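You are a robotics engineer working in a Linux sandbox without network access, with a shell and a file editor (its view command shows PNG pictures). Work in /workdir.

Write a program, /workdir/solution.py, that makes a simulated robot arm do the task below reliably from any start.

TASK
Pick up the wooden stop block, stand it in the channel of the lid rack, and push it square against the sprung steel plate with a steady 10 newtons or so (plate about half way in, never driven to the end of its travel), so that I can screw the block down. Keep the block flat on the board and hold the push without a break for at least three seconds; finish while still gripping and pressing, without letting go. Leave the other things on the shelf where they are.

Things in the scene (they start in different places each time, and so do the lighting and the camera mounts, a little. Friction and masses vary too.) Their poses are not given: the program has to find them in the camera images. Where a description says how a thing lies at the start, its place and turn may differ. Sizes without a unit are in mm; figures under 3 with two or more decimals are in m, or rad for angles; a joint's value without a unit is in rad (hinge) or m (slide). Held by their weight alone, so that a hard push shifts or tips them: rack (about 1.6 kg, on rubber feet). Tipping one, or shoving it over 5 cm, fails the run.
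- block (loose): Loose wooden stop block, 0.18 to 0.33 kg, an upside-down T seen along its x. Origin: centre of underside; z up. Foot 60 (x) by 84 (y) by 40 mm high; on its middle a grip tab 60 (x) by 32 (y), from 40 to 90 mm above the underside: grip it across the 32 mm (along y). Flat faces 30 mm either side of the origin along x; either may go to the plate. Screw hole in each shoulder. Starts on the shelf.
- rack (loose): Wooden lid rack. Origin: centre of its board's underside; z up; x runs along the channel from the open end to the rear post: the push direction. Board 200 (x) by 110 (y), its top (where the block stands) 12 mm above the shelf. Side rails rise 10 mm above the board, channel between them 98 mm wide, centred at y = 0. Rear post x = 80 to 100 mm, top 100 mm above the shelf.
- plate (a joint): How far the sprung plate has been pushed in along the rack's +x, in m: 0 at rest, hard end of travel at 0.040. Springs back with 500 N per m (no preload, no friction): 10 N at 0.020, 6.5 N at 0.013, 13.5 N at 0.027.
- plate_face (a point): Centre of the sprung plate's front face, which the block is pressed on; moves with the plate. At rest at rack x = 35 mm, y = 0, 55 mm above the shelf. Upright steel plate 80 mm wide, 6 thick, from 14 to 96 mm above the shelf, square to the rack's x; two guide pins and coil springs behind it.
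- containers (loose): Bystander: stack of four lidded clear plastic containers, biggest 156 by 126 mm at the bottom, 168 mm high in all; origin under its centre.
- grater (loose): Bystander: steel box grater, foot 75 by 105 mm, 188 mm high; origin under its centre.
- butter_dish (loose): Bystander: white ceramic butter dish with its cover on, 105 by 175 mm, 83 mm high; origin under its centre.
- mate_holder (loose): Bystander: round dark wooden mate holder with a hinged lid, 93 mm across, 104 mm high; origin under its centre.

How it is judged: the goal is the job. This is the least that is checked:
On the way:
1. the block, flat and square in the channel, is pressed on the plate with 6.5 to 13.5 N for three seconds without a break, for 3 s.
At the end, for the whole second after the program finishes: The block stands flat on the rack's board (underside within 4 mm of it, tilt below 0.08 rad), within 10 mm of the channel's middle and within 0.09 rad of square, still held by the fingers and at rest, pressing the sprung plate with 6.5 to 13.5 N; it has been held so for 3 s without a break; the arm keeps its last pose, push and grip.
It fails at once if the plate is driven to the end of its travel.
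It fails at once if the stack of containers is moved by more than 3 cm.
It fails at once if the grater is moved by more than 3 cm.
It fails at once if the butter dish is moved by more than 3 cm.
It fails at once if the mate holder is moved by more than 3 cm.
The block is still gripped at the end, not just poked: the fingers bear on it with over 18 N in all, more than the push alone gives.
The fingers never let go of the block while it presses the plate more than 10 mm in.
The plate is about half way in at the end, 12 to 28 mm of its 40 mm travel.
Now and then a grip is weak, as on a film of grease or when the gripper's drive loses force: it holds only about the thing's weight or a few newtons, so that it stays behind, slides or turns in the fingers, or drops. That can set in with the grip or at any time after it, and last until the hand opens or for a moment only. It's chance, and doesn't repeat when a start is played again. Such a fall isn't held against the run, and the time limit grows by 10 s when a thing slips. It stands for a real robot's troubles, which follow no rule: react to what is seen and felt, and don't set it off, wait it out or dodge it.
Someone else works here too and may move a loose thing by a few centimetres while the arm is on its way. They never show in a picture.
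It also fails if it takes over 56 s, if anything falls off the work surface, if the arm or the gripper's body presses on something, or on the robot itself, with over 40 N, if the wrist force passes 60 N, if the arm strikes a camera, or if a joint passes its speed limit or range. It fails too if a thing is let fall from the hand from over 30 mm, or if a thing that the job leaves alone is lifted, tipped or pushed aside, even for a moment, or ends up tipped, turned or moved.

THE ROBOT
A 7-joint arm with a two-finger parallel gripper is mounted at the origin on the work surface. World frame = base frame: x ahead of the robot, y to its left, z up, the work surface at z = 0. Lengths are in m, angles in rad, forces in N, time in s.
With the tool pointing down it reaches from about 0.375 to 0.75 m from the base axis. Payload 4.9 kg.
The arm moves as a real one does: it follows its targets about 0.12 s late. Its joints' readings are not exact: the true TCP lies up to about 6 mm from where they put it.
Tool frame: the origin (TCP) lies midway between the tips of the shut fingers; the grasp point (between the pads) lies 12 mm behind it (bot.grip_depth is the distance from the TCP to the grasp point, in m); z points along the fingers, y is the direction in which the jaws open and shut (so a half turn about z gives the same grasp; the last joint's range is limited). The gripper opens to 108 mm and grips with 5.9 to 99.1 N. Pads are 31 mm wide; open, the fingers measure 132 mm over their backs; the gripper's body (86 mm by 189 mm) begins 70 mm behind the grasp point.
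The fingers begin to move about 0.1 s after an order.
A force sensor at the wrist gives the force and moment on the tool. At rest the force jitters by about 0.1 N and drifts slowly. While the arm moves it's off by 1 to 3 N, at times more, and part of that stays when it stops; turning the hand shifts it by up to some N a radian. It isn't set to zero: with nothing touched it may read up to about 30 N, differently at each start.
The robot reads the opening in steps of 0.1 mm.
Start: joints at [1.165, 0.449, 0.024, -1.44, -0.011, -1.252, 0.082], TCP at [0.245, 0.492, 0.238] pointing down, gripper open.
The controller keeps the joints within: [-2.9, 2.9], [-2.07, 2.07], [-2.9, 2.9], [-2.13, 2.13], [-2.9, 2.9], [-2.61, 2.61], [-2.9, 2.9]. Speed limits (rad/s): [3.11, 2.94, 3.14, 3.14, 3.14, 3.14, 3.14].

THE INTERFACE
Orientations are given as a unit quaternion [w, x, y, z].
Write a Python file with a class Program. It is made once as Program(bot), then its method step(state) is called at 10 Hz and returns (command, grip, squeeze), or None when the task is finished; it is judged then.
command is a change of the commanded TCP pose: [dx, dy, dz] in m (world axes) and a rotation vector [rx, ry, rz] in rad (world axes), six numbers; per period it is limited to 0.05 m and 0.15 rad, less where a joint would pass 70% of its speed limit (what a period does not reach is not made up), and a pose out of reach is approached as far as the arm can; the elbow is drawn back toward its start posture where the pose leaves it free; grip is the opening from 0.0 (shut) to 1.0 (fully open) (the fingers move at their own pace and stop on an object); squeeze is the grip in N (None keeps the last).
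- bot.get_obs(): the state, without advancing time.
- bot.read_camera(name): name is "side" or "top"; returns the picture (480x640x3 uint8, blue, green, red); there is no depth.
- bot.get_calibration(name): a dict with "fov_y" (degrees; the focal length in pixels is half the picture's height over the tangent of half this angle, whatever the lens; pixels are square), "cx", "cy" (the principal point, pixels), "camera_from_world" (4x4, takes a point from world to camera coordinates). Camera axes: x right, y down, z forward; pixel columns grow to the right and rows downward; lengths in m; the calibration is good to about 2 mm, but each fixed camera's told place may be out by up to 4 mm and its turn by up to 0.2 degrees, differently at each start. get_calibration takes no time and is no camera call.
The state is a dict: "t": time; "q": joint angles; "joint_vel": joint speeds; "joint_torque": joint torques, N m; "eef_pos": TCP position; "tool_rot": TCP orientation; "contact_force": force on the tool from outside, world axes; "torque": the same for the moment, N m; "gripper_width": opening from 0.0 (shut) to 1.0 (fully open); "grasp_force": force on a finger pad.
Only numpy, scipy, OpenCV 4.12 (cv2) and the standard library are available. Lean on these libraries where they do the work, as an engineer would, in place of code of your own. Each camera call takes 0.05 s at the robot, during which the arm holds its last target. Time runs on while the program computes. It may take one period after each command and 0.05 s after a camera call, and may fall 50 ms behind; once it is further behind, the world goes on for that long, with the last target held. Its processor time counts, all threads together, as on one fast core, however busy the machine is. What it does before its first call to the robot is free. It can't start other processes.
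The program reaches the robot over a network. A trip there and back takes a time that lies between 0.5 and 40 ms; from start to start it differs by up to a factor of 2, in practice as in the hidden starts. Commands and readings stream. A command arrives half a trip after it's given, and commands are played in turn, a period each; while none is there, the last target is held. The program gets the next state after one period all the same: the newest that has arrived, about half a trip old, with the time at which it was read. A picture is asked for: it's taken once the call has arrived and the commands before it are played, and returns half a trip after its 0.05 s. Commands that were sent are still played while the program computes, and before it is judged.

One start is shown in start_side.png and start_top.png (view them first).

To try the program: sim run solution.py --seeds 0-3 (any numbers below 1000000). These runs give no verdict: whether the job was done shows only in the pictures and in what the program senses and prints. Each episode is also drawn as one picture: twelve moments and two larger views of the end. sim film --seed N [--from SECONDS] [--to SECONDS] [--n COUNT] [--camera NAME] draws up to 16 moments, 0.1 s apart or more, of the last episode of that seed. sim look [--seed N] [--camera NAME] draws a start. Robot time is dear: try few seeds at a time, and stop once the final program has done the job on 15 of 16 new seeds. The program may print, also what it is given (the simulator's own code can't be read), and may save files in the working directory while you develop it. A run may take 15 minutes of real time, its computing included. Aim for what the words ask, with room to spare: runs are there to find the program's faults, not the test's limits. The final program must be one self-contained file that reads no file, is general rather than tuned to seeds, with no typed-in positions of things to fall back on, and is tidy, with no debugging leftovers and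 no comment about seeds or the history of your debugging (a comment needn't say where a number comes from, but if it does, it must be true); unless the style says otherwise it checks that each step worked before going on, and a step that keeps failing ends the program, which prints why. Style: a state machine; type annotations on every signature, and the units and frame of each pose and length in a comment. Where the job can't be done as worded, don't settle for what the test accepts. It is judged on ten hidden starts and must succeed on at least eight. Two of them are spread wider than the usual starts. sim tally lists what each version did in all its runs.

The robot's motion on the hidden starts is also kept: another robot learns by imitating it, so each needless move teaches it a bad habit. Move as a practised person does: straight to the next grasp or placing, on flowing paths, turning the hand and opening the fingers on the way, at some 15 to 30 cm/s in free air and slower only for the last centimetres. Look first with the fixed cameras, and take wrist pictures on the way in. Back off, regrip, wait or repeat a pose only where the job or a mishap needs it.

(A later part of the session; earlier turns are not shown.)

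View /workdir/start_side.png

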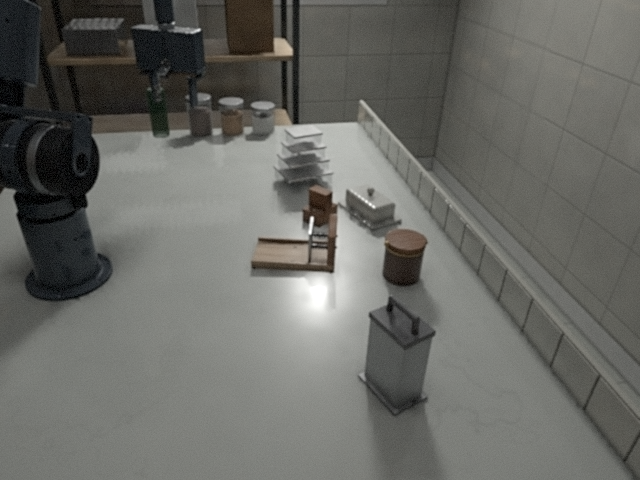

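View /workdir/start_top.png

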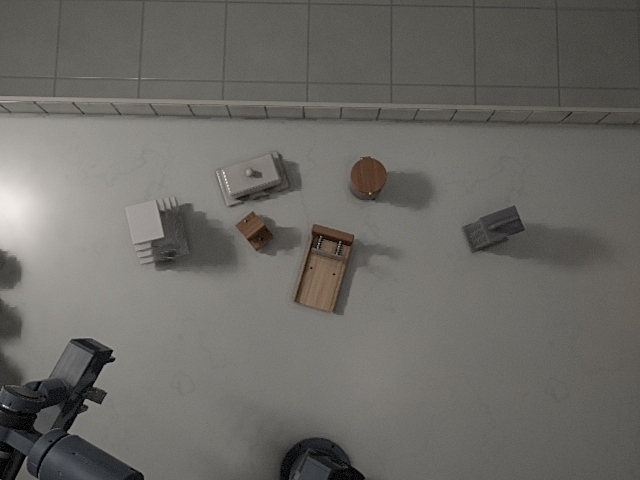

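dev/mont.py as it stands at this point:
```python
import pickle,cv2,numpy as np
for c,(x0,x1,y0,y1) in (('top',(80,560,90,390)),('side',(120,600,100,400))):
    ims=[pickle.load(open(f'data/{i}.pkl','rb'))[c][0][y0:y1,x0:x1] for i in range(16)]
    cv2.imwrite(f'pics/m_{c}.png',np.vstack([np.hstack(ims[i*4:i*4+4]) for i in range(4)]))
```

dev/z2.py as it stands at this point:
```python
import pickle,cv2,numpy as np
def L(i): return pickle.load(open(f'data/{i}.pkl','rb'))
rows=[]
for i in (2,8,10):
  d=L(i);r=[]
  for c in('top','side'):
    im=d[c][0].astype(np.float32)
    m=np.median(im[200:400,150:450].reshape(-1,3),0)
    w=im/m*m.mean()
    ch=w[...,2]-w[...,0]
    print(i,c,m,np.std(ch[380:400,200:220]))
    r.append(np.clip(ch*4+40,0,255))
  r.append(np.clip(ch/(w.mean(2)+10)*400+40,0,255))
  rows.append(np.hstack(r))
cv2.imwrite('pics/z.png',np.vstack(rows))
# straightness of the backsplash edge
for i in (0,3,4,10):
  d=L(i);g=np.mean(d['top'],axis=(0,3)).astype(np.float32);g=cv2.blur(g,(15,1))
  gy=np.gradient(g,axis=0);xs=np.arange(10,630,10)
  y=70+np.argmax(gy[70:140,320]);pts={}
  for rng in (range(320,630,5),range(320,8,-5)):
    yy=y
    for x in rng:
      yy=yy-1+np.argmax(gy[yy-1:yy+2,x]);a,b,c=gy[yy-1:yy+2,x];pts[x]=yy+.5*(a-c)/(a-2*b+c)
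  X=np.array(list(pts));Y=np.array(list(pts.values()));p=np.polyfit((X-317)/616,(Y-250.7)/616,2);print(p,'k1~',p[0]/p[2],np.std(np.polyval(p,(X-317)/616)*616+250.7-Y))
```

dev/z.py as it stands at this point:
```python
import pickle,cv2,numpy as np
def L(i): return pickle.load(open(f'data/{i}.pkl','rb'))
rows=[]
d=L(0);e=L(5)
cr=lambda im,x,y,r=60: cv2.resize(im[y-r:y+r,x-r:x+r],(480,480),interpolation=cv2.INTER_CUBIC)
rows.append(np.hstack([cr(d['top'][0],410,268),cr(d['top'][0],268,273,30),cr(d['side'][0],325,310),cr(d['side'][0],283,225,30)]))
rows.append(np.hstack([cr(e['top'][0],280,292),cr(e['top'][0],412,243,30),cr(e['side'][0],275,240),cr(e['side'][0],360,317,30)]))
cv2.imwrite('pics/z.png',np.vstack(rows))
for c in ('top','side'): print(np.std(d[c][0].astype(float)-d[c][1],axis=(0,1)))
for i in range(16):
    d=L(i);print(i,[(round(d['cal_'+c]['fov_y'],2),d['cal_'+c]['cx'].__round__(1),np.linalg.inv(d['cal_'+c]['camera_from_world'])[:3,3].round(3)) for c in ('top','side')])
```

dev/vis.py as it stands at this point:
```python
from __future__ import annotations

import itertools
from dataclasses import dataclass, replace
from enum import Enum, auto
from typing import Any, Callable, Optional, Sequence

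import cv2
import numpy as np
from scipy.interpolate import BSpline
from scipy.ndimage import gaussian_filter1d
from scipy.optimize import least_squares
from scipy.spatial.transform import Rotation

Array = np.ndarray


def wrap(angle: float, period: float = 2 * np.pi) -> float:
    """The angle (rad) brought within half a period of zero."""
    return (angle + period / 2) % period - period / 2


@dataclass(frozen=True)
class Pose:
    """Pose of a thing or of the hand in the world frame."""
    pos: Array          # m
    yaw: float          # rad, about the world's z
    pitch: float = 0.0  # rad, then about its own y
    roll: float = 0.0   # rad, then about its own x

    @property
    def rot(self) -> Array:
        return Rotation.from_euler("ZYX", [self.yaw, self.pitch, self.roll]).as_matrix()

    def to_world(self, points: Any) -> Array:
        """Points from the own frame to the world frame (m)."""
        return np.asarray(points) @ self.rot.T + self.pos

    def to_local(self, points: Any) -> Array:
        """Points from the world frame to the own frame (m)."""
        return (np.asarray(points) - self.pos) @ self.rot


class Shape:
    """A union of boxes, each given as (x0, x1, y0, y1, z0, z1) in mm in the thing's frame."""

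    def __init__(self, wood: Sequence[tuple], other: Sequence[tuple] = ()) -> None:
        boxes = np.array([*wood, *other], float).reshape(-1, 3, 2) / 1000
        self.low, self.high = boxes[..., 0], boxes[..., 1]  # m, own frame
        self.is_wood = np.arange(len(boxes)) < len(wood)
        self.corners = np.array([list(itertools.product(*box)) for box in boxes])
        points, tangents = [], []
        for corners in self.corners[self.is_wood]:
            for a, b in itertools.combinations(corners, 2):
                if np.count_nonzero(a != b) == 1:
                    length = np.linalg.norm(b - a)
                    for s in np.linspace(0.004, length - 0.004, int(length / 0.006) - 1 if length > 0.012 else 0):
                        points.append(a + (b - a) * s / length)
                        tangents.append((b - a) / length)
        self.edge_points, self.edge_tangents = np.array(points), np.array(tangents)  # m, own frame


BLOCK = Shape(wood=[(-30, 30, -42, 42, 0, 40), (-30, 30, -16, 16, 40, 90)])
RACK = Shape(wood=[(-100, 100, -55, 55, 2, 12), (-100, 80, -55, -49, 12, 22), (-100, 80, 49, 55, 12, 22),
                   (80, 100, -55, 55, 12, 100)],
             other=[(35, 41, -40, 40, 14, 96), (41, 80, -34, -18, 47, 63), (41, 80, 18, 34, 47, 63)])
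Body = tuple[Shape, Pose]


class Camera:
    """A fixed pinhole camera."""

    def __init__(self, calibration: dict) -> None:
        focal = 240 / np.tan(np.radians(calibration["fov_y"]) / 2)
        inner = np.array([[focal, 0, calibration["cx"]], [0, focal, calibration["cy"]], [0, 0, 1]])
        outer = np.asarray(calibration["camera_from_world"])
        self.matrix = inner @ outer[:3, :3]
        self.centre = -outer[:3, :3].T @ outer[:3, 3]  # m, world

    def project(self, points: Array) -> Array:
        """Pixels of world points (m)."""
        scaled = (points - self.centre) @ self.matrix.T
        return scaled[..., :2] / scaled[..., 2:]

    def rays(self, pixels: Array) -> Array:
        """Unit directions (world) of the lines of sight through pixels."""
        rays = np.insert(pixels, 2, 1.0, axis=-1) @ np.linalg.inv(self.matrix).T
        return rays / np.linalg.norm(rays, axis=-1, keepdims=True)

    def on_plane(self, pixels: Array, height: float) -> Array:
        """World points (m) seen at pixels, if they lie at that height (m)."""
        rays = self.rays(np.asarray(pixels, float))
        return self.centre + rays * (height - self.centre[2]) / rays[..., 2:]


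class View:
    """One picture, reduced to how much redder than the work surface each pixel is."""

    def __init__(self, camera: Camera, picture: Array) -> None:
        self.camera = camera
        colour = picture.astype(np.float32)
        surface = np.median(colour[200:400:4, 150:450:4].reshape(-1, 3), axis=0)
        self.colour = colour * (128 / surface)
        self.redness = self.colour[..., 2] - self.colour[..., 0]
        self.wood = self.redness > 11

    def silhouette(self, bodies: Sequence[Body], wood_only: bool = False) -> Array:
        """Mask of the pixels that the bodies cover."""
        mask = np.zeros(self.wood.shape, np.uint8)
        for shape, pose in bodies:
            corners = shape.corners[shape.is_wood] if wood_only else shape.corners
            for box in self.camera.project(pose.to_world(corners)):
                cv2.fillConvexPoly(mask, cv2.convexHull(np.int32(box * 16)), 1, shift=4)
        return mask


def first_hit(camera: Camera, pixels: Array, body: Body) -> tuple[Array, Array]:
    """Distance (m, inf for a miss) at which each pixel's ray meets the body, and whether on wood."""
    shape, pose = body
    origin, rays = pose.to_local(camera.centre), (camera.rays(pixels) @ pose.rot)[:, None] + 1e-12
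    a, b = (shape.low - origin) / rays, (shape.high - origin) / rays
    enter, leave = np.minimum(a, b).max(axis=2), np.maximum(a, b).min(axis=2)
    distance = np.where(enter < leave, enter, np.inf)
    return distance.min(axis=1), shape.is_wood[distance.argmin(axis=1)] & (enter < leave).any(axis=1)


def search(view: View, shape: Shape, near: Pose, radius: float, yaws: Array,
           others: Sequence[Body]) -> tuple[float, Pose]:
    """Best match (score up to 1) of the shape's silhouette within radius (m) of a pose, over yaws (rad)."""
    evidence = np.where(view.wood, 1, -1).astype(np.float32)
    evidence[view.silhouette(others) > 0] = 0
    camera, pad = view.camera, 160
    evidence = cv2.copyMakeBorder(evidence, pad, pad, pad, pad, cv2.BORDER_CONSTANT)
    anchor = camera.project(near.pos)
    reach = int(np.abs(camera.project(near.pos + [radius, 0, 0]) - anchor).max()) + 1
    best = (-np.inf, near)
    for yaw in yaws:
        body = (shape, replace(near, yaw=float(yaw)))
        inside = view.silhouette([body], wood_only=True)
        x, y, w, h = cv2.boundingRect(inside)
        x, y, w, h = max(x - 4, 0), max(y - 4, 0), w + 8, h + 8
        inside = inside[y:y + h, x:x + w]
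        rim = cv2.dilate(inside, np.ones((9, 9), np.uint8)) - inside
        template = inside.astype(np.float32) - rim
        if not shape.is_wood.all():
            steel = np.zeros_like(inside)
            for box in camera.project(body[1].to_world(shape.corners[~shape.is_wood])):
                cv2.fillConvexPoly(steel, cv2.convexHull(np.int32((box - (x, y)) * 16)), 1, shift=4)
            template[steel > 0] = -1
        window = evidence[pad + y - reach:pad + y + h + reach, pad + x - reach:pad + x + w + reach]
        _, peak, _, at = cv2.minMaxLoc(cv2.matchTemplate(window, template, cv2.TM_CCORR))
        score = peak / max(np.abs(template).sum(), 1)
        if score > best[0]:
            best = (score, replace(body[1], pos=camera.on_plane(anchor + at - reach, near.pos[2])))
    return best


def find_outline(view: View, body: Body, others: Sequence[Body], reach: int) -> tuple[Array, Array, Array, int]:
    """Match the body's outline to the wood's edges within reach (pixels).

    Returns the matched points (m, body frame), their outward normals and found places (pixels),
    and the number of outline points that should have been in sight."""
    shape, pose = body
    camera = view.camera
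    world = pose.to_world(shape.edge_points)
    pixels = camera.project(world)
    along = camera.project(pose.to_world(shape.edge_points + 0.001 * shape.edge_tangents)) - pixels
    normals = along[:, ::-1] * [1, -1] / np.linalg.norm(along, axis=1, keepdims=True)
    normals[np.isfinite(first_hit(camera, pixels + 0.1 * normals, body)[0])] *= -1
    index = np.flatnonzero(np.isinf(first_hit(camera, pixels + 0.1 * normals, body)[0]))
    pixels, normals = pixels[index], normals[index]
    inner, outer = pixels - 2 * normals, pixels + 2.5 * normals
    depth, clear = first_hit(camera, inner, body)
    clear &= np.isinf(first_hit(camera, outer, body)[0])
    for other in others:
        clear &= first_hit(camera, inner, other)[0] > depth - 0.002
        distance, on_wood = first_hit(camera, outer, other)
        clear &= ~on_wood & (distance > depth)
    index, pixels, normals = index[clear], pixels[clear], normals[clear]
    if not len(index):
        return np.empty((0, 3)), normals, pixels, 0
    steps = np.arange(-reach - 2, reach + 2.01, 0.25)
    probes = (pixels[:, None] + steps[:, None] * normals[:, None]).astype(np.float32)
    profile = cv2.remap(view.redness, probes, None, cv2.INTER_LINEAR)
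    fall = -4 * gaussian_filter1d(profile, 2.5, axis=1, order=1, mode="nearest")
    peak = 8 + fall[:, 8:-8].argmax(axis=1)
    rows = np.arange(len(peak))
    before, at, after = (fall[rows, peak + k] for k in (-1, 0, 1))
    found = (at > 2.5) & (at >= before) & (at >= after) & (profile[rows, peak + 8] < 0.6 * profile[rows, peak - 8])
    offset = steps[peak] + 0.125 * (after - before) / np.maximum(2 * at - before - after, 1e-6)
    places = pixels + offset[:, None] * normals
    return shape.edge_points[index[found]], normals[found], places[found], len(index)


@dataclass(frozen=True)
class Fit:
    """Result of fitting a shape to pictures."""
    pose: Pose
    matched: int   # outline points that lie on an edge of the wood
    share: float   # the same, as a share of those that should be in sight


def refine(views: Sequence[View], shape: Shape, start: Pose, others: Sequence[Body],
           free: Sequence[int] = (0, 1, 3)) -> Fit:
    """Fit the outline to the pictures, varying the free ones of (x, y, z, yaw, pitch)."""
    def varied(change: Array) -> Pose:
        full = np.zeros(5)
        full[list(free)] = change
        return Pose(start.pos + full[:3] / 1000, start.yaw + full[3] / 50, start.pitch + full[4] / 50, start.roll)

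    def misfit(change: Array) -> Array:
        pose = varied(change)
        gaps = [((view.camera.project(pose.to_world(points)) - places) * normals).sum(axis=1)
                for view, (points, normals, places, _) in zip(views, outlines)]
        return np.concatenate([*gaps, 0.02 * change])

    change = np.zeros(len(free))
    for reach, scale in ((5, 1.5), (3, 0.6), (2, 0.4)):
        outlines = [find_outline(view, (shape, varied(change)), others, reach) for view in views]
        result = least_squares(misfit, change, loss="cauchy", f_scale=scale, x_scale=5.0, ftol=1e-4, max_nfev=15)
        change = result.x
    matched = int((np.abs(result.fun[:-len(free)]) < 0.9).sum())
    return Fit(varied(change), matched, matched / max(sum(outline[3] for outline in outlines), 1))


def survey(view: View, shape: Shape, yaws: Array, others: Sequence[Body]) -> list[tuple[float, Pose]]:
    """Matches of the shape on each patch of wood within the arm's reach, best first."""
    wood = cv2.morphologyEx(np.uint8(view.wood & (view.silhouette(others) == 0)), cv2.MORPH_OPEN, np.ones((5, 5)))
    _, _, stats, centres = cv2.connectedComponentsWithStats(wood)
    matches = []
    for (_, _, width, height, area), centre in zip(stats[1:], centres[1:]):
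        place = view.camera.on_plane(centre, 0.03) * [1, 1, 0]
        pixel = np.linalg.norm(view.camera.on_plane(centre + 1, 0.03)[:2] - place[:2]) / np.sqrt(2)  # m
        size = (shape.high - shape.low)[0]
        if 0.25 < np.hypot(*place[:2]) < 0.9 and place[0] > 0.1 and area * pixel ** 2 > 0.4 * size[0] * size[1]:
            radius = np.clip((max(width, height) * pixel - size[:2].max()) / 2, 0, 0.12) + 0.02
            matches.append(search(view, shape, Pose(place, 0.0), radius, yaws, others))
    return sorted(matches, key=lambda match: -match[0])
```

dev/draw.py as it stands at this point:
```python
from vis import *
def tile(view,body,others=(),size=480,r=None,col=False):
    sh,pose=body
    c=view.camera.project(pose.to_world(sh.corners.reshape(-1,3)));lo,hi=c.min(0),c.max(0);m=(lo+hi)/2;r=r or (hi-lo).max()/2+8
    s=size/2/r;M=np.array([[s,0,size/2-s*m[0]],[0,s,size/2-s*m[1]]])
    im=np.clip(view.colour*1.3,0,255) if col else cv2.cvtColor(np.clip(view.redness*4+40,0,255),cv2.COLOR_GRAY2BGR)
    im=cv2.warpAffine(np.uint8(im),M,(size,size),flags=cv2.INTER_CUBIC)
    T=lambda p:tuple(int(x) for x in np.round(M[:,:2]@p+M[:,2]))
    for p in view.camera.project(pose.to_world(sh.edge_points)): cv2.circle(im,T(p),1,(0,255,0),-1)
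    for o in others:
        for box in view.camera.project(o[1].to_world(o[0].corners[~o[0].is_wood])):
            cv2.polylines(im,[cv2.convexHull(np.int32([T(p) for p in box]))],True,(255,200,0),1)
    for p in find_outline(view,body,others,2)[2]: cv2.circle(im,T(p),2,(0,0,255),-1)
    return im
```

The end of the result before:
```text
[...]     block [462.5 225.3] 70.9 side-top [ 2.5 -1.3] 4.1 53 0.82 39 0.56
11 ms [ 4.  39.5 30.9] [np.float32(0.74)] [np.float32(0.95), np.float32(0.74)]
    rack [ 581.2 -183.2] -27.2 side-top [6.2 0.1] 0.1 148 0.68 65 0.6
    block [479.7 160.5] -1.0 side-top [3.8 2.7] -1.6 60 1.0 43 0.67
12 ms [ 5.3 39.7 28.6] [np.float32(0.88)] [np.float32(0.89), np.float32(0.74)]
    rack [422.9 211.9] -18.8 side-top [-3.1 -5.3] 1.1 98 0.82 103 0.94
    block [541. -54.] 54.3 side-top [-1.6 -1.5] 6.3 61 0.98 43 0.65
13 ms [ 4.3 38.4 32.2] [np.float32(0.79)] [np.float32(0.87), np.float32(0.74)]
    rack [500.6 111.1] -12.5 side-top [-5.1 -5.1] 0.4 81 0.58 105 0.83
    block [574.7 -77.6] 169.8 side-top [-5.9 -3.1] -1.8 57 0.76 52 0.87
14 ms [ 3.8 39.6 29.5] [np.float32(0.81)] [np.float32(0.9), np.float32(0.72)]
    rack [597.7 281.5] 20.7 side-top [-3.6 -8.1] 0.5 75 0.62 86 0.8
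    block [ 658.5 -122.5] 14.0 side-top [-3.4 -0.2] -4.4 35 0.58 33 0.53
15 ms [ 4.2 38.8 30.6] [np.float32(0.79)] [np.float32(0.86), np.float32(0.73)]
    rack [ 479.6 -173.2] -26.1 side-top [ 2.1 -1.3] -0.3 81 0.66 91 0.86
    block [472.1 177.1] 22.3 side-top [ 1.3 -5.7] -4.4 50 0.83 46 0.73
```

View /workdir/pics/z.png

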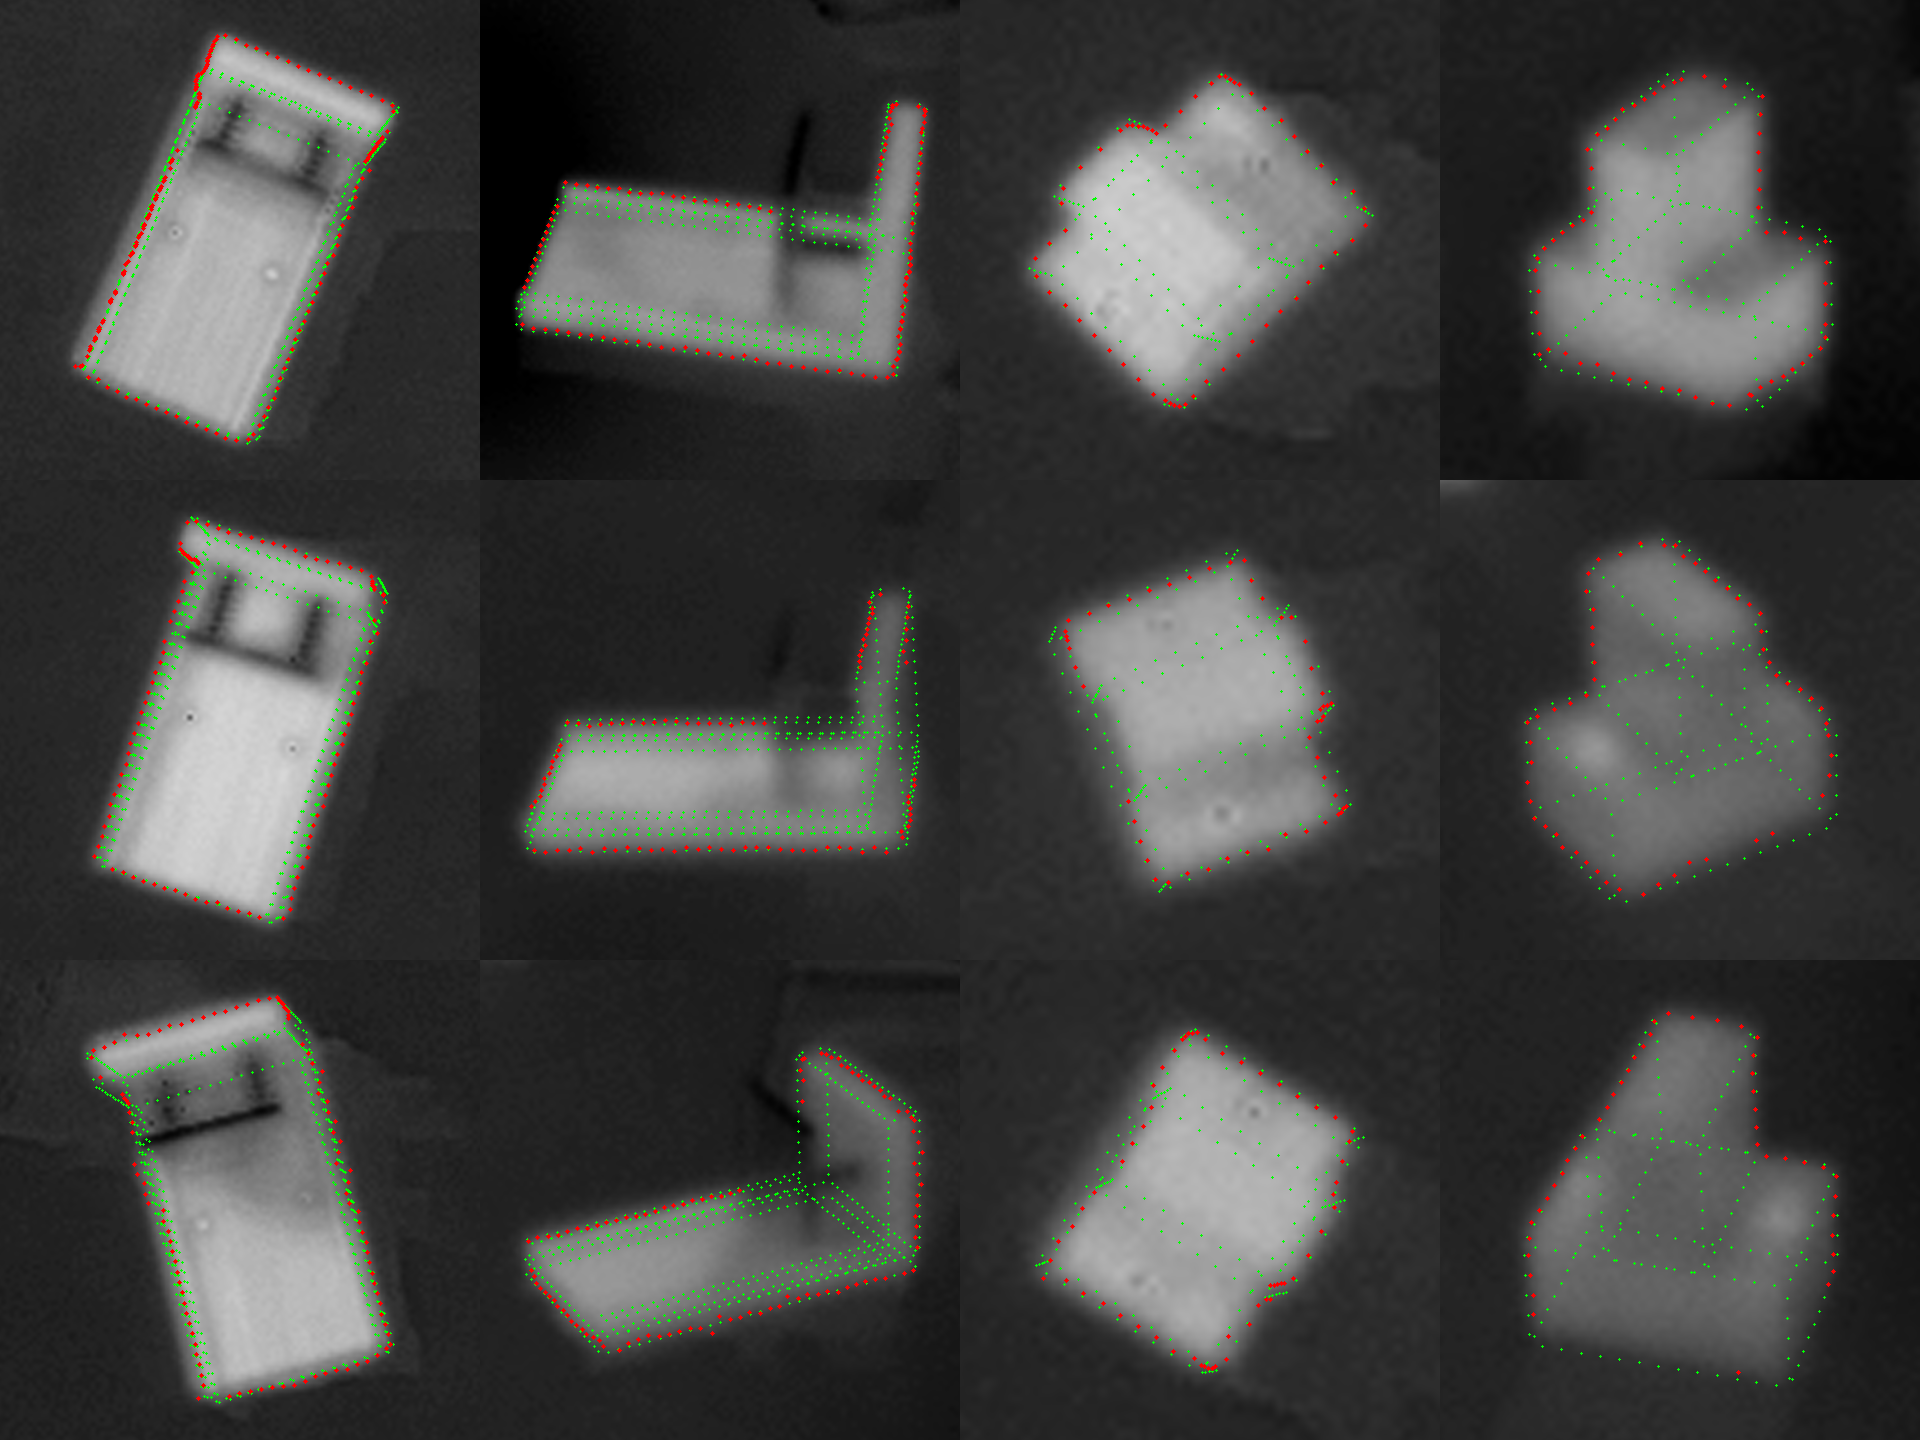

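```bash
cd /workdir; cat > dev/t2.py <<'E'
import sys,pickle,time;sys.path.insert(0,'dev')
from vis import *
np.set_printoptions(precision=1,suppress=True,linewidth=200)
T=[]
for i in (5,6,8,13,15,2,7,12):
    d=pickle.load(open(f'data/{i}.pkl','rb'))
    V=[View(Camera(d['cal_'+c]),np.mean(d[c],0)) for c in('top','side')]
    r=survey(V[0],RACK,np.radians(np.arange(0,360,10)),[])[0][1]
    r=refine(V[:1],RACK,r,[]).pose
    X,Y=np.meshgrid(np.arange(125,-125,-.5),np.arange(80,-80,-.5),indexing='ij')
    P=np.stack([X,Y,0*X+22],-1)/1e3
    im=cv2.remap(V[0].colour,np.float32(V[0].camera.project(r.to_world(P))),None,cv2.INTER_CUBIC)
    T.append(np.clip(im*1.5,0,255))
    pr=im[320:420].mean(0);g=np.gradient(pr[:,2]-pr[:,0]);gl=np.abs(np.gradient(pr.mean(1)))
    y=Y[0];print(i,r.to_local(V[0].camera.centre)*1e3,y[g.argmax()],y[g.argmin()],[(y[k],round(gl[k],1)) for k in range(1,319) if gl[k]>gl[k-1] and gl[k]>gl[k+1] and gl[k]>1.5].__repr__().replace('np.float64','').replace('np.float32',''))
cv2.imwrite('pics/z.png',np.uint8(np.vstack([np.hstack(T[:4]),np.hstack(T[4:])])))
E
python3 dev/t2.py
```

View /workdir/pics/z.png

```text
5 [ -79.5 -112.6 1633.3] 55.5 -62.0 [((57.0), (2.3)), ((52.0), (2.7)), ((45.5), (11.0)), ((40.0), (4.8)), ((37.0), (5.2)), ((-34.5), (1.9)), ((-41.5), (2.0)), ((-47.0), (4.1)), ((-51.5), (5.1)), ((-57.5), (7.8)), ((-62.5), (3.3))]
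6 [-177.9  162.9 1598.6] 61.0 -56.0 [((63.0), (1.5)), ((59.0), (1.7)), ((52.5), (7.4)), ((47.0), (3.8)), ((41.0), (2.3)), ((21.0), (1.8)), ((-40.5), (3.8)), ((-45.0), (6.6)), ((-51.5), (6.2)), ((-57.0), (2.5)), ((-73.0), (2.2))]
8 [   4.   179.6 1634.2] 54.0 -54.5 [((65.5), (2.9)), ((60.5), (5.1)), ((53.5), (6.9)), ((48.0), (5.1)), ((33.0), (1.6)), ((28.0), (1.7)), ((23.5), (2.4)), ((-39.0), (4.0)), ((-43.5), (3.3)), ((-49.0), (2.6)), ((-56.0), (2.3))]
13 [ -86.9 -126.2 1628.9] 60.5 -56.5 [((62.5), (2.0)), ((57.0), (2.8)), ((51.5), (9.3)), ((46.0), (4.5)), ((42.5), (4.2)), ((-40.5), (3.3)), ((-46.5), (4.1)), ((-52.5), (6.8)), ((-58.0), (2.9)), ((-74.0), (4.8))]
15 [-149.3  105.5 1627.2] 59.5 -55.0 [((63.5), (1.9)), ((51.0), (8.0)), ((42.5), (3.6)), ((-35.0), (1.8)), ((-40.0), (3.1)), ((-45.5), (2.8)), ((-52.0), (3.4)), ((-59.0), (2.0)), ((-74.0), (3.0))]
2 [-265.9   52.  1600.5] 54.5 -53.5 [((65.0), (2.7)), ((61.0), (4.0)), ((54.5), (10.2)), ((49.0), (4.5)), ((40.5), (3.1)), ((27.0), (2.0)), ((21.5), (1.6)), ((-27.5), (1.8)), ((-33.5), (2.0)), ((-38.5), (6.1)), ((-42.5), (6.5)), ((-49.5), (7.2)), ((-55.0), (2.7))]
7 [ -32.2 -192.8 1609.5] 56.0 -59.5 [((59.5), (2.3)), ((55.5), (1.5)), ((48.0), (11.2)), ((43.0), (4.7)), ((37.5), (3.2)), ((-31.5), (2.5)), ((-36.5), (1.6)), ((-45.0), (3.8)), ((-49.0), (6.1)), ((-55.0), (8.1)), ((-62.0), (2.8))]
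12 [  16.6 -206.3 1607. ] 56.5 -58.5 [((60.5), (2.0)), ((47.5), (8.7)), ((42.0), (3.6)), ((36.0), (2.7)), ((16.0), (2.1)), ((-45.0), (3.0)), ((-49.0), (2.5)), ((-54.5), (4.1)), ((-63.5), (3.0))]
```

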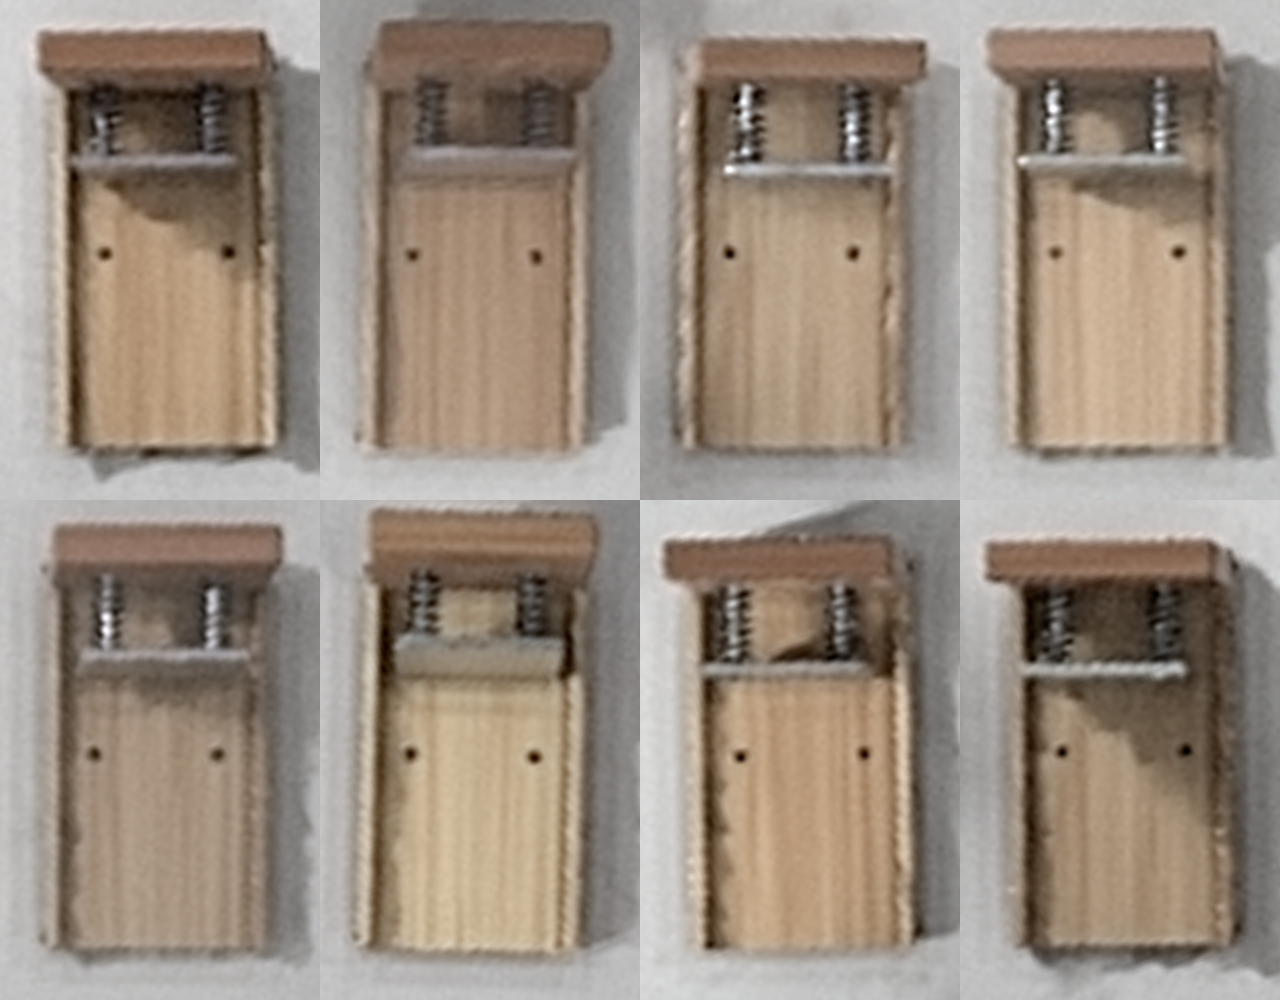

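```bash
cd /workdir; cat > dev/t3.py <<'E'
import sys,pickle,time;sys.path.insert(0,'dev')
from vis import *
np.set_printoptions(precision=0,suppress=True,linewidth=200)
d=pickle.load(open(f'data/0.pkl','rb'))
V=[View(Camera(d['cal_'+c]),np.mean(d[c],0)) for c in('top','side')]
print(V[0].redness[270:274,248:290].mean(0));print(V[0].colour[270:274,248:290].mean((0,2)))
print(V[0].redness[248:298,266:270].mean(1));print(V[0].colour[248:298,266:270].mean((1,2)))
print(V[1].redness[215:219,268:298].mean(0));print(V[1].colour[215:219,268:298].mean((0,2)))
print(V[1].redness[195:255,281:284].mean(1));print(V[1].colour[195:255,281:284].mean((1,2)))
d=pickle.load(open(f'data/6.pkl','rb'))
V=[View(Camera(d['cal_'+c]),np.mean(d[c],0)) for c in('top','side')]
print(V[0].redness[300:304,348:398].mean(0));print(V[0].colour[300:304,348:398].mean((0,2)))
print(V[1].redness[280:335,290:294].mean(1));print(V[1].colour[280:335,290:294].mean((1,2)))
E
python3 dev/t3.py
```

```text
[ 2.  3.  3.  4.  5.  8. 13. 23. 31. 35. 38. 39. 39. 40. 40. 40. 40. 40. 40. 40. 40. 40. 40. 39. 40. 40. 40. 39. 38. 35. 31. 26. 21. 13.  8.  4.  2.  2.  2.  2.  2.  2.]
[130. 130. 128. 125. 125. 127. 127.  93.  69.  74.  75.  76.  76.  77.  77.  79.  77.  78.  76.  80.  78.  78.  78.  79.  78.  78.  78.  78.  79.  80.  76.  56.  41.  59.  70.  78.  85.  79.  85.
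  86.  85.  87.]
[-0. -0.  0.  1.  1.  2.  6. 11. 21. 28. 32. 35. 33. 34. 36. 38. 38. 39. 39. 40. 40. 40. 40. 40. 40. 39. 38. 36. 35. 35. 33. 34. 34. 34. 34. 36. 35. 34. 34. 30. 27. 20. 10.  5.  2.  1.  1.  1.  1.
  1.]
[132. 131. 130. 124. 121. 122. 122. 121.  83.  69.  71.  61.  76.  91.  74.  62.  75.  75.  81.  82.  78.  79.  79.  78.  78.  77.  79.  81.  68.  57.  66.  64.  74.  75.  70.  59.  57.  82.  81.
  81.  60.  66. 113. 116. 121. 120. 123. 128. 130. 131.]
[-2. -2. -2. -2. -2. -0.  2.  7. 14. 20. 25. 28. 29. 30. 30. 30. 30. 29. 27. 25. 20. 13.  7.  3.  2.  2.  2.  1.  1. -0.]
[147. 147. 146. 147. 147. 149. 142. 117.  77.  56.  52.  54.  53.  55.  54.  54.  54.  56.  56.  53.  62.  99. 134. 143. 140. 137. 137. 135. 134. 135.]
[-2. -2. -2. -2. -1. -1. -0.  2.  6. 11. 17. 21. 24. 26. 27. 27. 28. 28. 28. 29. 30. 30. 31. 30. 31. 31. 31. 31. 31. 31. 31. 31. 31. 31. 30. 31. 30. 30. 30. 30. 30. 30. 29. 28. 27. 25. 23. 19. 14.
  9.  5.  4.  3.  3.  3.  2.  2.  2.  1.  0.]
[139. 139. 137. 139. 139. 139. 139. 139. 135. 118. 102.  98.  99. 101.  99.  99.  96.  98.  94.  86.  62.  50.  51.  54.  51.  50.  50.  50.  52.  54.  52.  51.  49.  47.  48.  48.  50.  53.  49.
  49.  48.  43.  46.  48.  46.  39.  32.  29.  41.  71.  86.  90.  90.  93.  95.  96.  96. 100. 112. 129.]
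[ 1.  1.  1.  1.  2.  2.  3.  6. 10. 14. 18. 21. 25. 27. 25. 26. 28. 29. 31. 32. 33. 33. 34. 34. 34. 33. 33. 33. 34. 34. 33. 33. 33. 34. 33. 33. 33. 33. 33. 33. 33. 33. 33. 33. 33. 33. 33. 32. 32.
 32.]
[132. 130. 129. 128. 127. 122. 121. 114. 108. 114. 116. 110.  75.  54.  70.  77.  82.  95. 101.  99.  98. 102.  97.  92.  97. 103. 101.  99.  98. 100. 104. 103. 100.  94. 100. 103. 101. 100.  99.
  98.  98.  99.  96.  93.  90.  91.  92.  92.  84.  65.]
[ 0.  1.  3.  5.  9. 15. 20. 24. 26. 26. 26. 27. 28. 30. 32. 34. 36. 37. 37. 37. 37. 37. 37. 37. 37. 37. 37. 37. 37. 37. 37. 37. 36. 35. 34. 32. 29. 28. 25. 24. 22. 20. 17. 14. 10.  6.  3.  2.  2.
  1.  1.  1.  1.  0. -1.]
[128. 128. 129. 129. 129. 122. 102.  67.  40.  32.  34.  46.  68.  86.  99. 100.  98.  96.  98. 102. 104. 101. 102. 104. 102. 100. 100. 102.  98.  99.  98.  98.  96.  89.  95. 101.  92.  77.  68.
  66.  61.  53.  49.  48.  61.  74.  78.  82.  85.  88.  91.  94. 104. 121. 131.]
```

```bash
cd /workdir; python3 - <<'E'
s=open('dev/vis.py').read()
a=s.index("def find_outline");b=s.index("def survey")
new='''@dataclass(frozen=True)
class Outline:
    """Points of a body's outline, matched to edges in one picture."""
    points: Array   # m, body frame
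    normals: Array  # outward, in the picture
    places: Array   # pixels at which the edge was found
    lengths: Array  # pixels of outline that each point stands for
    expected: float  # pixels of outline that should have been in sight


def find_outline(view: View, body: Body, others: Sequence[Body], reach: int) -> Outline:
    """Match the body's outline, where nothing known hides it, to the wood's edges within reach (pixels)."""
    shape, pose = body
    camera = view.camera
    pixels = camera.project(pose.to_world(shape.edge_points))
    along = camera.project(pose.to_world(shape.edge_points + shape.edge_steps)) - pixels
    lengths = np.linalg.norm(along, axis=1)
    normals = along[:, ::-1] * [1, -1] / lengths[:, None]
    normals[np.isfinite(first_hit(camera, pixels + 0.1 * normals, body)[0])] *= -1
    index = np.flatnonzero(np.isinf(first_hit(camera, pixels + 0.1 * normals, body)[0]))
    inner, outer = pixels[index] - 2 * normals[index], pixels[index] + 2.5 * normals[index]
    depth, clear = first_hit(camera, inner, body)
    clear &= np.isinf(first_hit(camera, outer, body)[0])
    for other in others:
        clear &= first_hit(camera, inner, other)[0] > depth - 0.002
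        distance, on_wood = first_hit(camera, outer, other)
        clear &= ~on_wood & (distance > depth)
    index = index[clear]
    pixels, normals = pixels[index], normals[index]
    if not len(index):
        return Outline(shape.edge_points[index], normals, pixels, lengths[index], 0.0)

    # The fall in redness marks the wood's edge; the sharper step in brightness there places it.
    steps = np.arange(-reach - 3, reach + 3.01, 0.25)
    probes = (pixels[:, None] + steps[:, None] * normals[:, None]).astype(np.float32)
    redness = cv2.remap(view.redness, probes, None, cv2.INTER_LINEAR)
    brightness = cv2.remap(view.brightness, probes, None, cv2.INTER_LINEAR)
    fall = -4 * gaussian_filter1d(redness, P[0], axis=1, order=1, mode="nearest")
    rise = 4 * gaussian_filter1d(brightness, P[1], axis=1, order=1, mode="nearest")
    rise = np.maximum(rise, -P[2] * rise) + P[3]
    strength = np.maximum(fall, 0) * rise
    rows, peak = np.arange(len(index)), 12 + strength[:, 12:-12].argmax(axis=1)
    before, at, after = (strength[rows, peak + k] for k in (-1, 0, 1))
    found = ((fall[rows, peak] > 1.5) & (at >= before) & (at >= after)
             & (redness[rows, peak + 12] < 0.5 * redness[rows, peak - 12]))
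    offsets = steps[peak] + 0.125 * (after - before) / np.maximum(2 * at - before - after, 1e-6)
    places = pixels + offsets[:, None] * normals
    return Outline(shape.edge_points[index[found]], normals[found], places[found], lengths[index[found]],
                   float(lengths[index].sum()))

P=[4,2,0.3,3]

@dataclass(frozen=True)
class Fit:
    """Result of fitting a shape to pictures."""
    pose: Pose
    matched: float  # pixels of outline that lie on an edge of the wood
    share: float    # the same, as a share of the outline that should be in sight


def refine(views: Sequence[View], shape: Shape, start: Pose, others: Sequence[Body],
           free: Sequence[int] = (0, 1, 3)) -> Fit:
    """Fit the outline to the pictures, varying the free ones of (x, y, z, yaw, pitch)."""
    def varied(change: Array) -> Pose:
        full = np.zeros(5)
        full[list(free)] = change[1:]
        return Pose(start.pos + full[:3] / 1000, start.yaw + full[3] / 50, start.pitch + full[4] / 50, start.roll)

    def gaps(change: Array) -> Array:
        pose = varied(change)
        return np.concatenate([((view.camera.project(pose.to_world(line.points)) - line.places) * line.normals).sum(1)
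                               for view, line in zip(views, outlines)]) + change[0]

    def misfit(change: Array) -> Array:
        return np.concatenate([gaps(change) * np.sqrt(lengths / 2), 3 * change[:1], 0.02 * change[1:]])

    change = np.zeros(1 + len(free))  # first: by how many pixels the outline seems swollen
    for reach, scale in ((5, 1.5), (3, 0.8), (2, 0.6)):
        outlines = [find_outline(view, (shape, varied(change)), others, reach) for view in views]
        lengths = np.concatenate([line.lengths for line in outlines])
        change = least_squares(misfit, change, loss="cauchy", f_scale=scale, x_scale=5.0, ftol=1e-4, max_nfev=15).x
    matched = float(lengths[np.abs(gaps(change)) < 1].sum())
    return Fit(varied(change), matched, matched / max(sum(line.expected for line in outlines), 1))


'''
s=s[:a]+new+s[b:]
a=s.index("        points, tangents = [], []");b=s.index("\n\nBLOCK =")
s=s[:a]+'''        points, steps = [], []
        for corners in self.corners[self.is_wood]:
            for a, b in itertools.combinations(corners, 2):
                if np.count_nonzero(a != b) == 1:
                    count = round(np.linalg.norm(b - a) / spacing)
                    points += [a + (b - a) * (k + 0.5) / count for k in range(count)]
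                    steps += [(b - a) / count for _ in range(count)]
        self.edge_points, self.edge_steps = np.array(points), np.array(steps)  # m, own frame
'''+s[b:]
s=s.replace("other: Sequence[tuple] = ())","other: Sequence[tuple] = (), spacing: float = 0.004)").replace("(41, 80, 18, 34, 47, 63)])","(41, 80, 18, 34, 47, 63)], spacing=0.007)")
s=s.replace("        self.wood =","        self.brightness = self.colour[..., 1].copy()\n        self.wood =")
open('dev/vis.py','w').write(s)
E
sed -i 's/others,2)\[2\]/others,2).places/' dev/draw.py
cat > dev/t1.py <<'E'
import sys,pickle,time;sys.path.insert(0,'dev')
from vis import *
import vis
cv2.setNumThreads(1)
np.set_printoptions(precision=2,suppress=True,linewidth=200)
D=[]
for i in range(16):
    d=pickle.load(open(f'data/{i}.pkl','rb'))
    V=[View(Camera(d['cal_'+c]),d[c][0]) for c in('top','side')]
    r=survey(V[0],RACK,np.radians(np.arange(0,360,10)),[])[0][1]
    b=survey(V[0],BLOCK,np.radians(np.arange(0,180,15)),[(RACK,r)])[0][1]
    D.append((V,r,b))
for P in ([4,2,.3,3],[4,2,1,3],[4,2,0,3],[6,2,.3,3],[6,3,.3,3],[6,2,1,3],[8,2,.5,3],[4,2,.3,20],[5,2,.3,1000]):
  vis.P[:]=P;res={};S=[]
  for V,r,b in D:
    rt=refine(V[:1],RACK,r,[(BLOCK,b)]);rs=refine(V[1:],RACK,rt.pose,[(BLOCK,b)])
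    bt=refine(V[:1],BLOCK,b,[(RACK,rt.pose)]);bs=refine(V[1:],BLOCK,bt.pose,[(RACK,rs.pose)])
    dr=(rs.pose.pos-rt.pose.pos)[:2]*1e3;db=(bs.pose.pos-bt.pose.pos)[:2]*1e3
    S.append([*dr,*(db-dr),np.degrees(rs.pose.yaw-rt.pose.yaw),np.degrees(bs.pose.yaw-bt.pose.yaw),rt.share,rs.share,bt.share,bs.share])
    for vi,sh,f in((0,RACK,rt),(1,RACK,rs),(0,BLOCK,bt),(1,BLOCK,bs)):
        o=find_outline(V[vi],(sh,f.pose),[],2)
        e=((o.places-V[vi].camera.project(f.pose.to_world(o.points)))*o.normals).sum(1)
        for pp,ee in zip(o.points,e):
            k=np.flatnonzero((sh.edge_points==pp).all(1))[0];t=np.abs(sh.edge_steps[k])>0
            key=(vi,sh is RACK,tuple('*' if tt else int(round(x*1e3)) for x,tt in zip(pp,t)))
            res.setdefault(key,[]).append(ee)
  print(P,np.mean(S,0),np.std(S,0)[:6])
  if P==[6,2,.3,3]:
    for k in sorted(res,key=str):
      if len(res[k])>60: print(k,len(res[k]),round(np.median(res[k]),2),round(np.std(res[k]),2))
E
OMP_NUM_THREADS=1 python3 dev/t1.py
```

```text
[4, 2, 0.3, 3] [-0.16 -0.95 -0.7   0.17 -0.8  -0.25  0.7   0.89  0.9   0.96] [5.11 4.64 2.88 3.58 0.68 0.92]
[4, 2, 1, 3] [-1.74 -2.53  0.71  1.56 -0.52 -0.16  0.73  0.88  0.9   0.96] [4.25 5.42 1.8  3.79 0.49 0.97]
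[4, 2, 0, 3] [ 0.1  -0.88 -0.93  0.19 -0.71 -0.28  0.72  0.88  0.9   0.96] [4.32 4.62 2.07 3.65 0.81 0.91]
[6, 2, 0.3, 3] [-0.22 -1.06 -0.64  0.17 -0.73 -0.19  0.69  0.88  0.9   0.95] [5.16 4.67 2.94 3.39 0.76 1.03]
(0, False, ('*', -42, 0)) 83 -0.12 0.5
(0, False, ('*', -42, 40)) 163 -0.12 0.53
(0, False, ('*', 42, 0)) 132 -0.14 0.67
(0, False, ('*', 42, 40)) 105 -0.05 0.24
(0, False, (-30, '*', 0)) 226 -0.02 0.71
(0, False, (-30, '*', 40)) 109 -0.12 0.45
(0, False, (-30, -42, '*')) 100 -0.26 0.32
(0, False, (-30, 42, '*')) 93 -0.35 0.34
(0, False, (30, '*', 0)) 71 -0.36 0.7
(0, False, (30, '*', 40)) 142 -0.07 0.34
(0, False, (30, '*', 90)) 95 -0.09 0.34
(0, False, (30, -42, '*')) 77 -0.16 0.28
(0, False, (30, 16, '*')) 94 -0.35 0.38
(0, False, (30, 42, '*')) 95 -0.37 0.39
(0, True, ('*', -55, 2)) 201 -0.14 0.53
(0, True, ('*', -55, 22)) 184 -0.01 0.66
(0, True, ('*', 55, 12)) 77 0.06 0.41
(0, True, ('*', 55, 2)) 168 -0.2 0.6
(0, True, ('*', 55, 22)) 182 -0.21 0.46
(0, True, (-100, '*', 12)) 68 0.29 0.9
(0, True, (-100, '*', 2)) 196 0.8 0.9
(0, True, (100, '*', 100)) 255 0.2 0.69
(0, True, (100, -55, '*')) 83 -1.54 0.29
(0, True, (100, 55, '*')) 108 0.46 0.76
(0, True, (80, -55, '*')) 93 -1.25 0.56
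(0, True, (80, 55, '*')) 97 -0.55 0.76
(1, False, ('*', -16, 90)) 85 -0.49 0.22
(1, False, ('*', -42, 0)) 122 -0.59 0.37
(1, False, ('*', 16, 90)) 145 -0.51 0.29
(1, False, ('*', 42, 0)) 90 -0.58 0.28
(1, False, ('*', 42, 40)) 76 -0.45 0.35
(1, False, (-30, '*', 0)) 270 -0.53 0.34
(1, False, (-30, 16, '*')) 70 -0.65 0.27
(1, False, (-30, 42, '*')) 108 -0.71 0.27
(1, False, (30, '*', 40)) 143 -0.44 0.28
(1, False, (30, '*', 90)) 118 -0.51 0.36
(1, False, (30, -16, '*')) 124 -0.65 0.26
(1, False, (30, -42, '*')) 109 -0.63 0.29
(1, False, (30, 16, '*')) 70 -0.6 0.25
(1, True, ('*', -55, 2)) 425 -0.43 0.51
(1, True, ('*', 55, 22)) 283 -0.48 0.21
(1, True, (-100, '*', 12)) 138 -0.26 0.62
(1, True, (-100, '*', 2)) 81 -0.54 0.58
(1, True, (100, '*', 100)) 87 -0.26 0.76
(1, True, (100, '*', 12)) 70 -0.37 0.56
(1, True, (100, '*', 2)) 121 -0.45 0.67
(1, True, (100, -55, '*')) 90 -0.81 0.4
(1, True, (100, 55, '*')) 130 -0.42 0.47
(1, True, (80, '*', 100)) 115 -0.45 0.37
[6, 3, 0.3, 3] [-0.25 -1.17 -0.52  0.25 -0.75 -0.16  0.69  0.89  0.89  0.95] [5.13 4.63 2.95 3.44 0.8  1.04]
[6, 2, 1, 3] [-1.7  -2.65  0.66  1.57 -0.47 -0.14  0.73  0.87  0.89  0.95] [4.16 5.49 1.88 3.83 0.49 1.04]
[8, 2, 0.5, 3] [-1.21 -3.02  0.29  1.96 -0.53 -0.2   0.69  0.86  0.89  0.93] [4.62 5.63 3.04 4.43 1.06 1.14]
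[4, 2, 0.3, 20] [-0.52 -0.9  -0.49  0.12 -0.71 -0.17  0.71  0.92  0.9   0.97] [4.66 4.74 2.53 3.48 0.71 0.92]
[5, 2, 0.3, 1000] [-0.18 -1.6  -0.91  1.39 -0.26 -0.08  0.91  0.93  0.95  0.96] [4.22 4.48 1.52 2.56 0.63 0.82]
```

```bash
cd /workdir; python3 - <<'E'
s=open('dev/vis.py').read()
a=s.index("    # The fall in redness");b=s.index("    return Outline(shape.edge_points[index[found]]")
s=s[:a]+'''    steps = np.arange(-reach - 3, reach + 3.01, 0.25)
    probes = (pixels[:, None] + steps[:, None] * normals[:, None]).astype(np.float32)
    redness = cv2.remap(view.redness, probes, None, cv2.INTER_LINEAR)
    fall = -4 * gaussian_filter1d(redness, P[0], axis=1, order=1, mode="nearest")
    rows, peak = np.arange(len(index)), 12 + fall[:, 12:-12].argmax(axis=1)
    before, at, after = (fall[rows, peak + k] for k in (-1, 0, 1))
    found = ((at > 1.5) & (at >= before) & (at >= after)
             & (redness[rows, peak + 12] < 0.5 * redness[rows, peak - 12]))
    offsets = steps[peak] + 0.125 * (after - before) / np.maximum(2 * at - before - after, 1e-6)
    places = pixels + offsets[:, None] * normals
'''+s[b:]
s=s.replace("        self.brightness = self.colour[..., 1].copy()\n","")
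open('dev/vis.py','w').write(s)
s=open('dev/t1.py').read()
s=s.replace("([4,2,.3,3],[4,2,1,3],[4,2,0,3],[6,2,.3,3],[6,3,.3,3],[6,2,1,3],[8,2,.5,3],[4,2,.3,20],[5,2,.3,1000])","([2],[3],[4],[6],[5])").replace("P==[6,2,.3,3]","P==[4]")
s+="print(np.array(S))\n"
open('dev/t1.py','w').write(s)
E
OMP_NUM_THREADS=1 python3 dev/t1.py
```

```text
[2] [-0.01 -2.24 -1.18  1.83 -0.47 -0.04  0.81  0.92  0.93  0.97] [4.13 4.67 1.6  2.51 0.78 1.12]
[3] [ 0.02 -1.95 -1.14  1.62 -0.51 -0.07  0.83  0.93  0.93  0.97] [4.26 4.58 1.63 2.7  0.72 0.91]
[4] [-0.05 -1.61 -1.03  1.4  -0.39 -0.07  0.88  0.93  0.95  0.97] [4.17 4.54 1.51 2.65 0.7  0.87]
(0, False, ('*', -42, 0)) 90 -0.19 0.29
(0, False, ('*', -42, 40)) 180 -0.34 0.33
(0, False, ('*', 42, 0)) 136 -0.44 0.33
(0, False, ('*', 42, 40)) 105 -0.13 0.21
(0, False, (-30, '*', 0)) 222 -0.31 0.56
(0, False, (-30, '*', 40)) 109 -0.23 0.29
(0, False, (-30, -42, '*')) 100 -0.31 0.29
(0, False, (-30, 42, '*')) 94 -0.43 0.27
(0, False, (30, '*', 0)) 69 -0.74 0.55
(0, False, (30, '*', 40)) 143 -0.29 0.31
(0, False, (30, '*', 90)) 96 -0.5 0.38
(0, False, (30, -42, '*')) 80 -0.4 0.33
(0, False, (30, 16, '*')) 96 -0.46 0.36
(0, False, (30, 42, '*')) 94 -0.59 0.34
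(0, True, ('*', -55, 2)) 225 0.39 0.59
(0, True, ('*', -55, 22)) 205 0.5 0.55
(0, True, ('*', 55, 12)) 98 0.21 0.59
(0, True, ('*', 55, 2)) 216 0.49 0.63
(0, True, ('*', 55, 22)) 249 0.55 0.59
(0, True, (-100, '*', 12)) 78 0.24 0.47
(0, True, (-100, '*', 2)) 208 -0.03 0.47
(0, True, (100, '*', 100)) 256 0.0 0.24
(0, True, (100, -55, '*')) 91 -0.76 0.53
(0, True, (100, 55, '*')) 105 -0.77 0.55
(0, True, (80, -55, '*')) 93 -0.76 0.55
(0, True, (80, 55, '*')) 108 -1.14 0.8
(1, False, ('*', -16, 90)) 85 -0.75 0.26
(1, False, ('*', -42, 0)) 142 -0.75 0.35
(1, False, ('*', 16, 90)) 149 -0.79 0.3
(1, False, ('*', 42, 0)) 90 -0.75 0.23
(1, False, ('*', 42, 40)) 75 -0.69 0.33
(1, False, (-30, '*', 0)) 283 -0.75 0.34
(1, False, (-30, 16, '*')) 70 -0.79 0.35
(1, False, (-30, 42, '*')) 108 -0.88 0.25
(1, False, (30, '*', 40)) 140 -0.71 0.28
(1, False, (30, '*', 90)) 118 -0.76 0.33
(1, False, (30, -16, '*')) 124 -0.84 0.28
(1, False, (30, -42, '*')) 110 -0.88 0.27
(1, False, (30, 16, '*')) 70 -0.82 0.3
(1, True, ('*', -55, 2)) 435 -0.41 0.33
(1, True, ('*', 55, 22)) 294 -0.39 0.3
(1, True, (-100, '*', 12)) 138 -0.34 0.24
(1, True, (-100, '*', 2)) 81 -0.6 0.35
(1, True, (100, '*', 100)) 115 -0.4 0.52
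(1, True, (100, '*', 12)) 74 -0.46 0.34
(1, True, (100, '*', 2)) 123 -0.43 0.44
(1, True, (100, -55, '*')) 100 -0.7 0.43
(1, True, (100, 55, '*')) 124 -0.59 0.49
(1, True, (80, '*', 100)) 115 -0.67 0.22
[6] [-0.15 -1.36 -0.95  1.22 -0.23 -0.04  0.93  0.93  0.95  0.96] [4.17 4.33 1.41 2.31 0.62 0.83]
[5] [-0.08 -1.41 -1.    1.28 -0.27 -0.07  0.91  0.93  0.95  0.96] [4.18 4.47 1.45 2.46 0.64 0.84]
[[-0.63 -4.53 -0.93  0.55 -0.53 -0.37  0.97  0.8   1.    0.99]
 [ 2.22 -9.37 -3.23  0.84 -0.1  -0.31  0.95  1.    0.97  1.  ]
 [ 6.    3.82 -2.5  -0.89 -0.08  1.69  0.72  1.    1.    0.98]
 [ 2.33 -2.86 -1.15  7.11  0.19  0.03  0.88  0.92  1.    0.98]
 [ 1.19 -5.54 -2.1  -1.44 -0.09  0.55  0.96  0.99  0.9   0.96]
 [-0.91  3.63  1.62 -0.64  0.84  0.34  0.93  1.    0.95  1.  ]
 [-0.69  6.46 -0.06 -0.41 -0.74 -1.76  0.98  0.99  1.    0.99]
 [-2.57  2.14 -1.36  3.44  0.53 -0.48  0.92  0.89  0.9   1.  ]
 [ 0.2  -0.71 -0.66 -3.44  0.19 -1.83  0.77  0.94  1.    0.97]
 [-9.55 -2.77  2.1   2.68 -1.36  0.25  0.82  0.97  0.91  0.99]
 [ 5.49  3.62 -2.67  2.7   0.17 -0.21  0.96  0.79  0.82  0.77]
 [ 6.43  2.79 -2.03  3.94 -0.62  0.3   0.96  0.77  1.    0.83]
 [-3.03 -5.28  0.75  2.71  0.13  0.94  0.94  0.99  0.99  0.99]
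 [-6.32 -6.23 -0.98  1.64 -0.76 -0.07  0.94  0.96  0.9   0.98]
 [-2.95 -5.27 -1.92  2.01 -1.61 -0.16  0.88  0.97  0.9   0.99]
 [ 1.56 -2.45 -0.84 -0.37 -0.53  0.02  0.96  0.93  0.93  0.99]]
```

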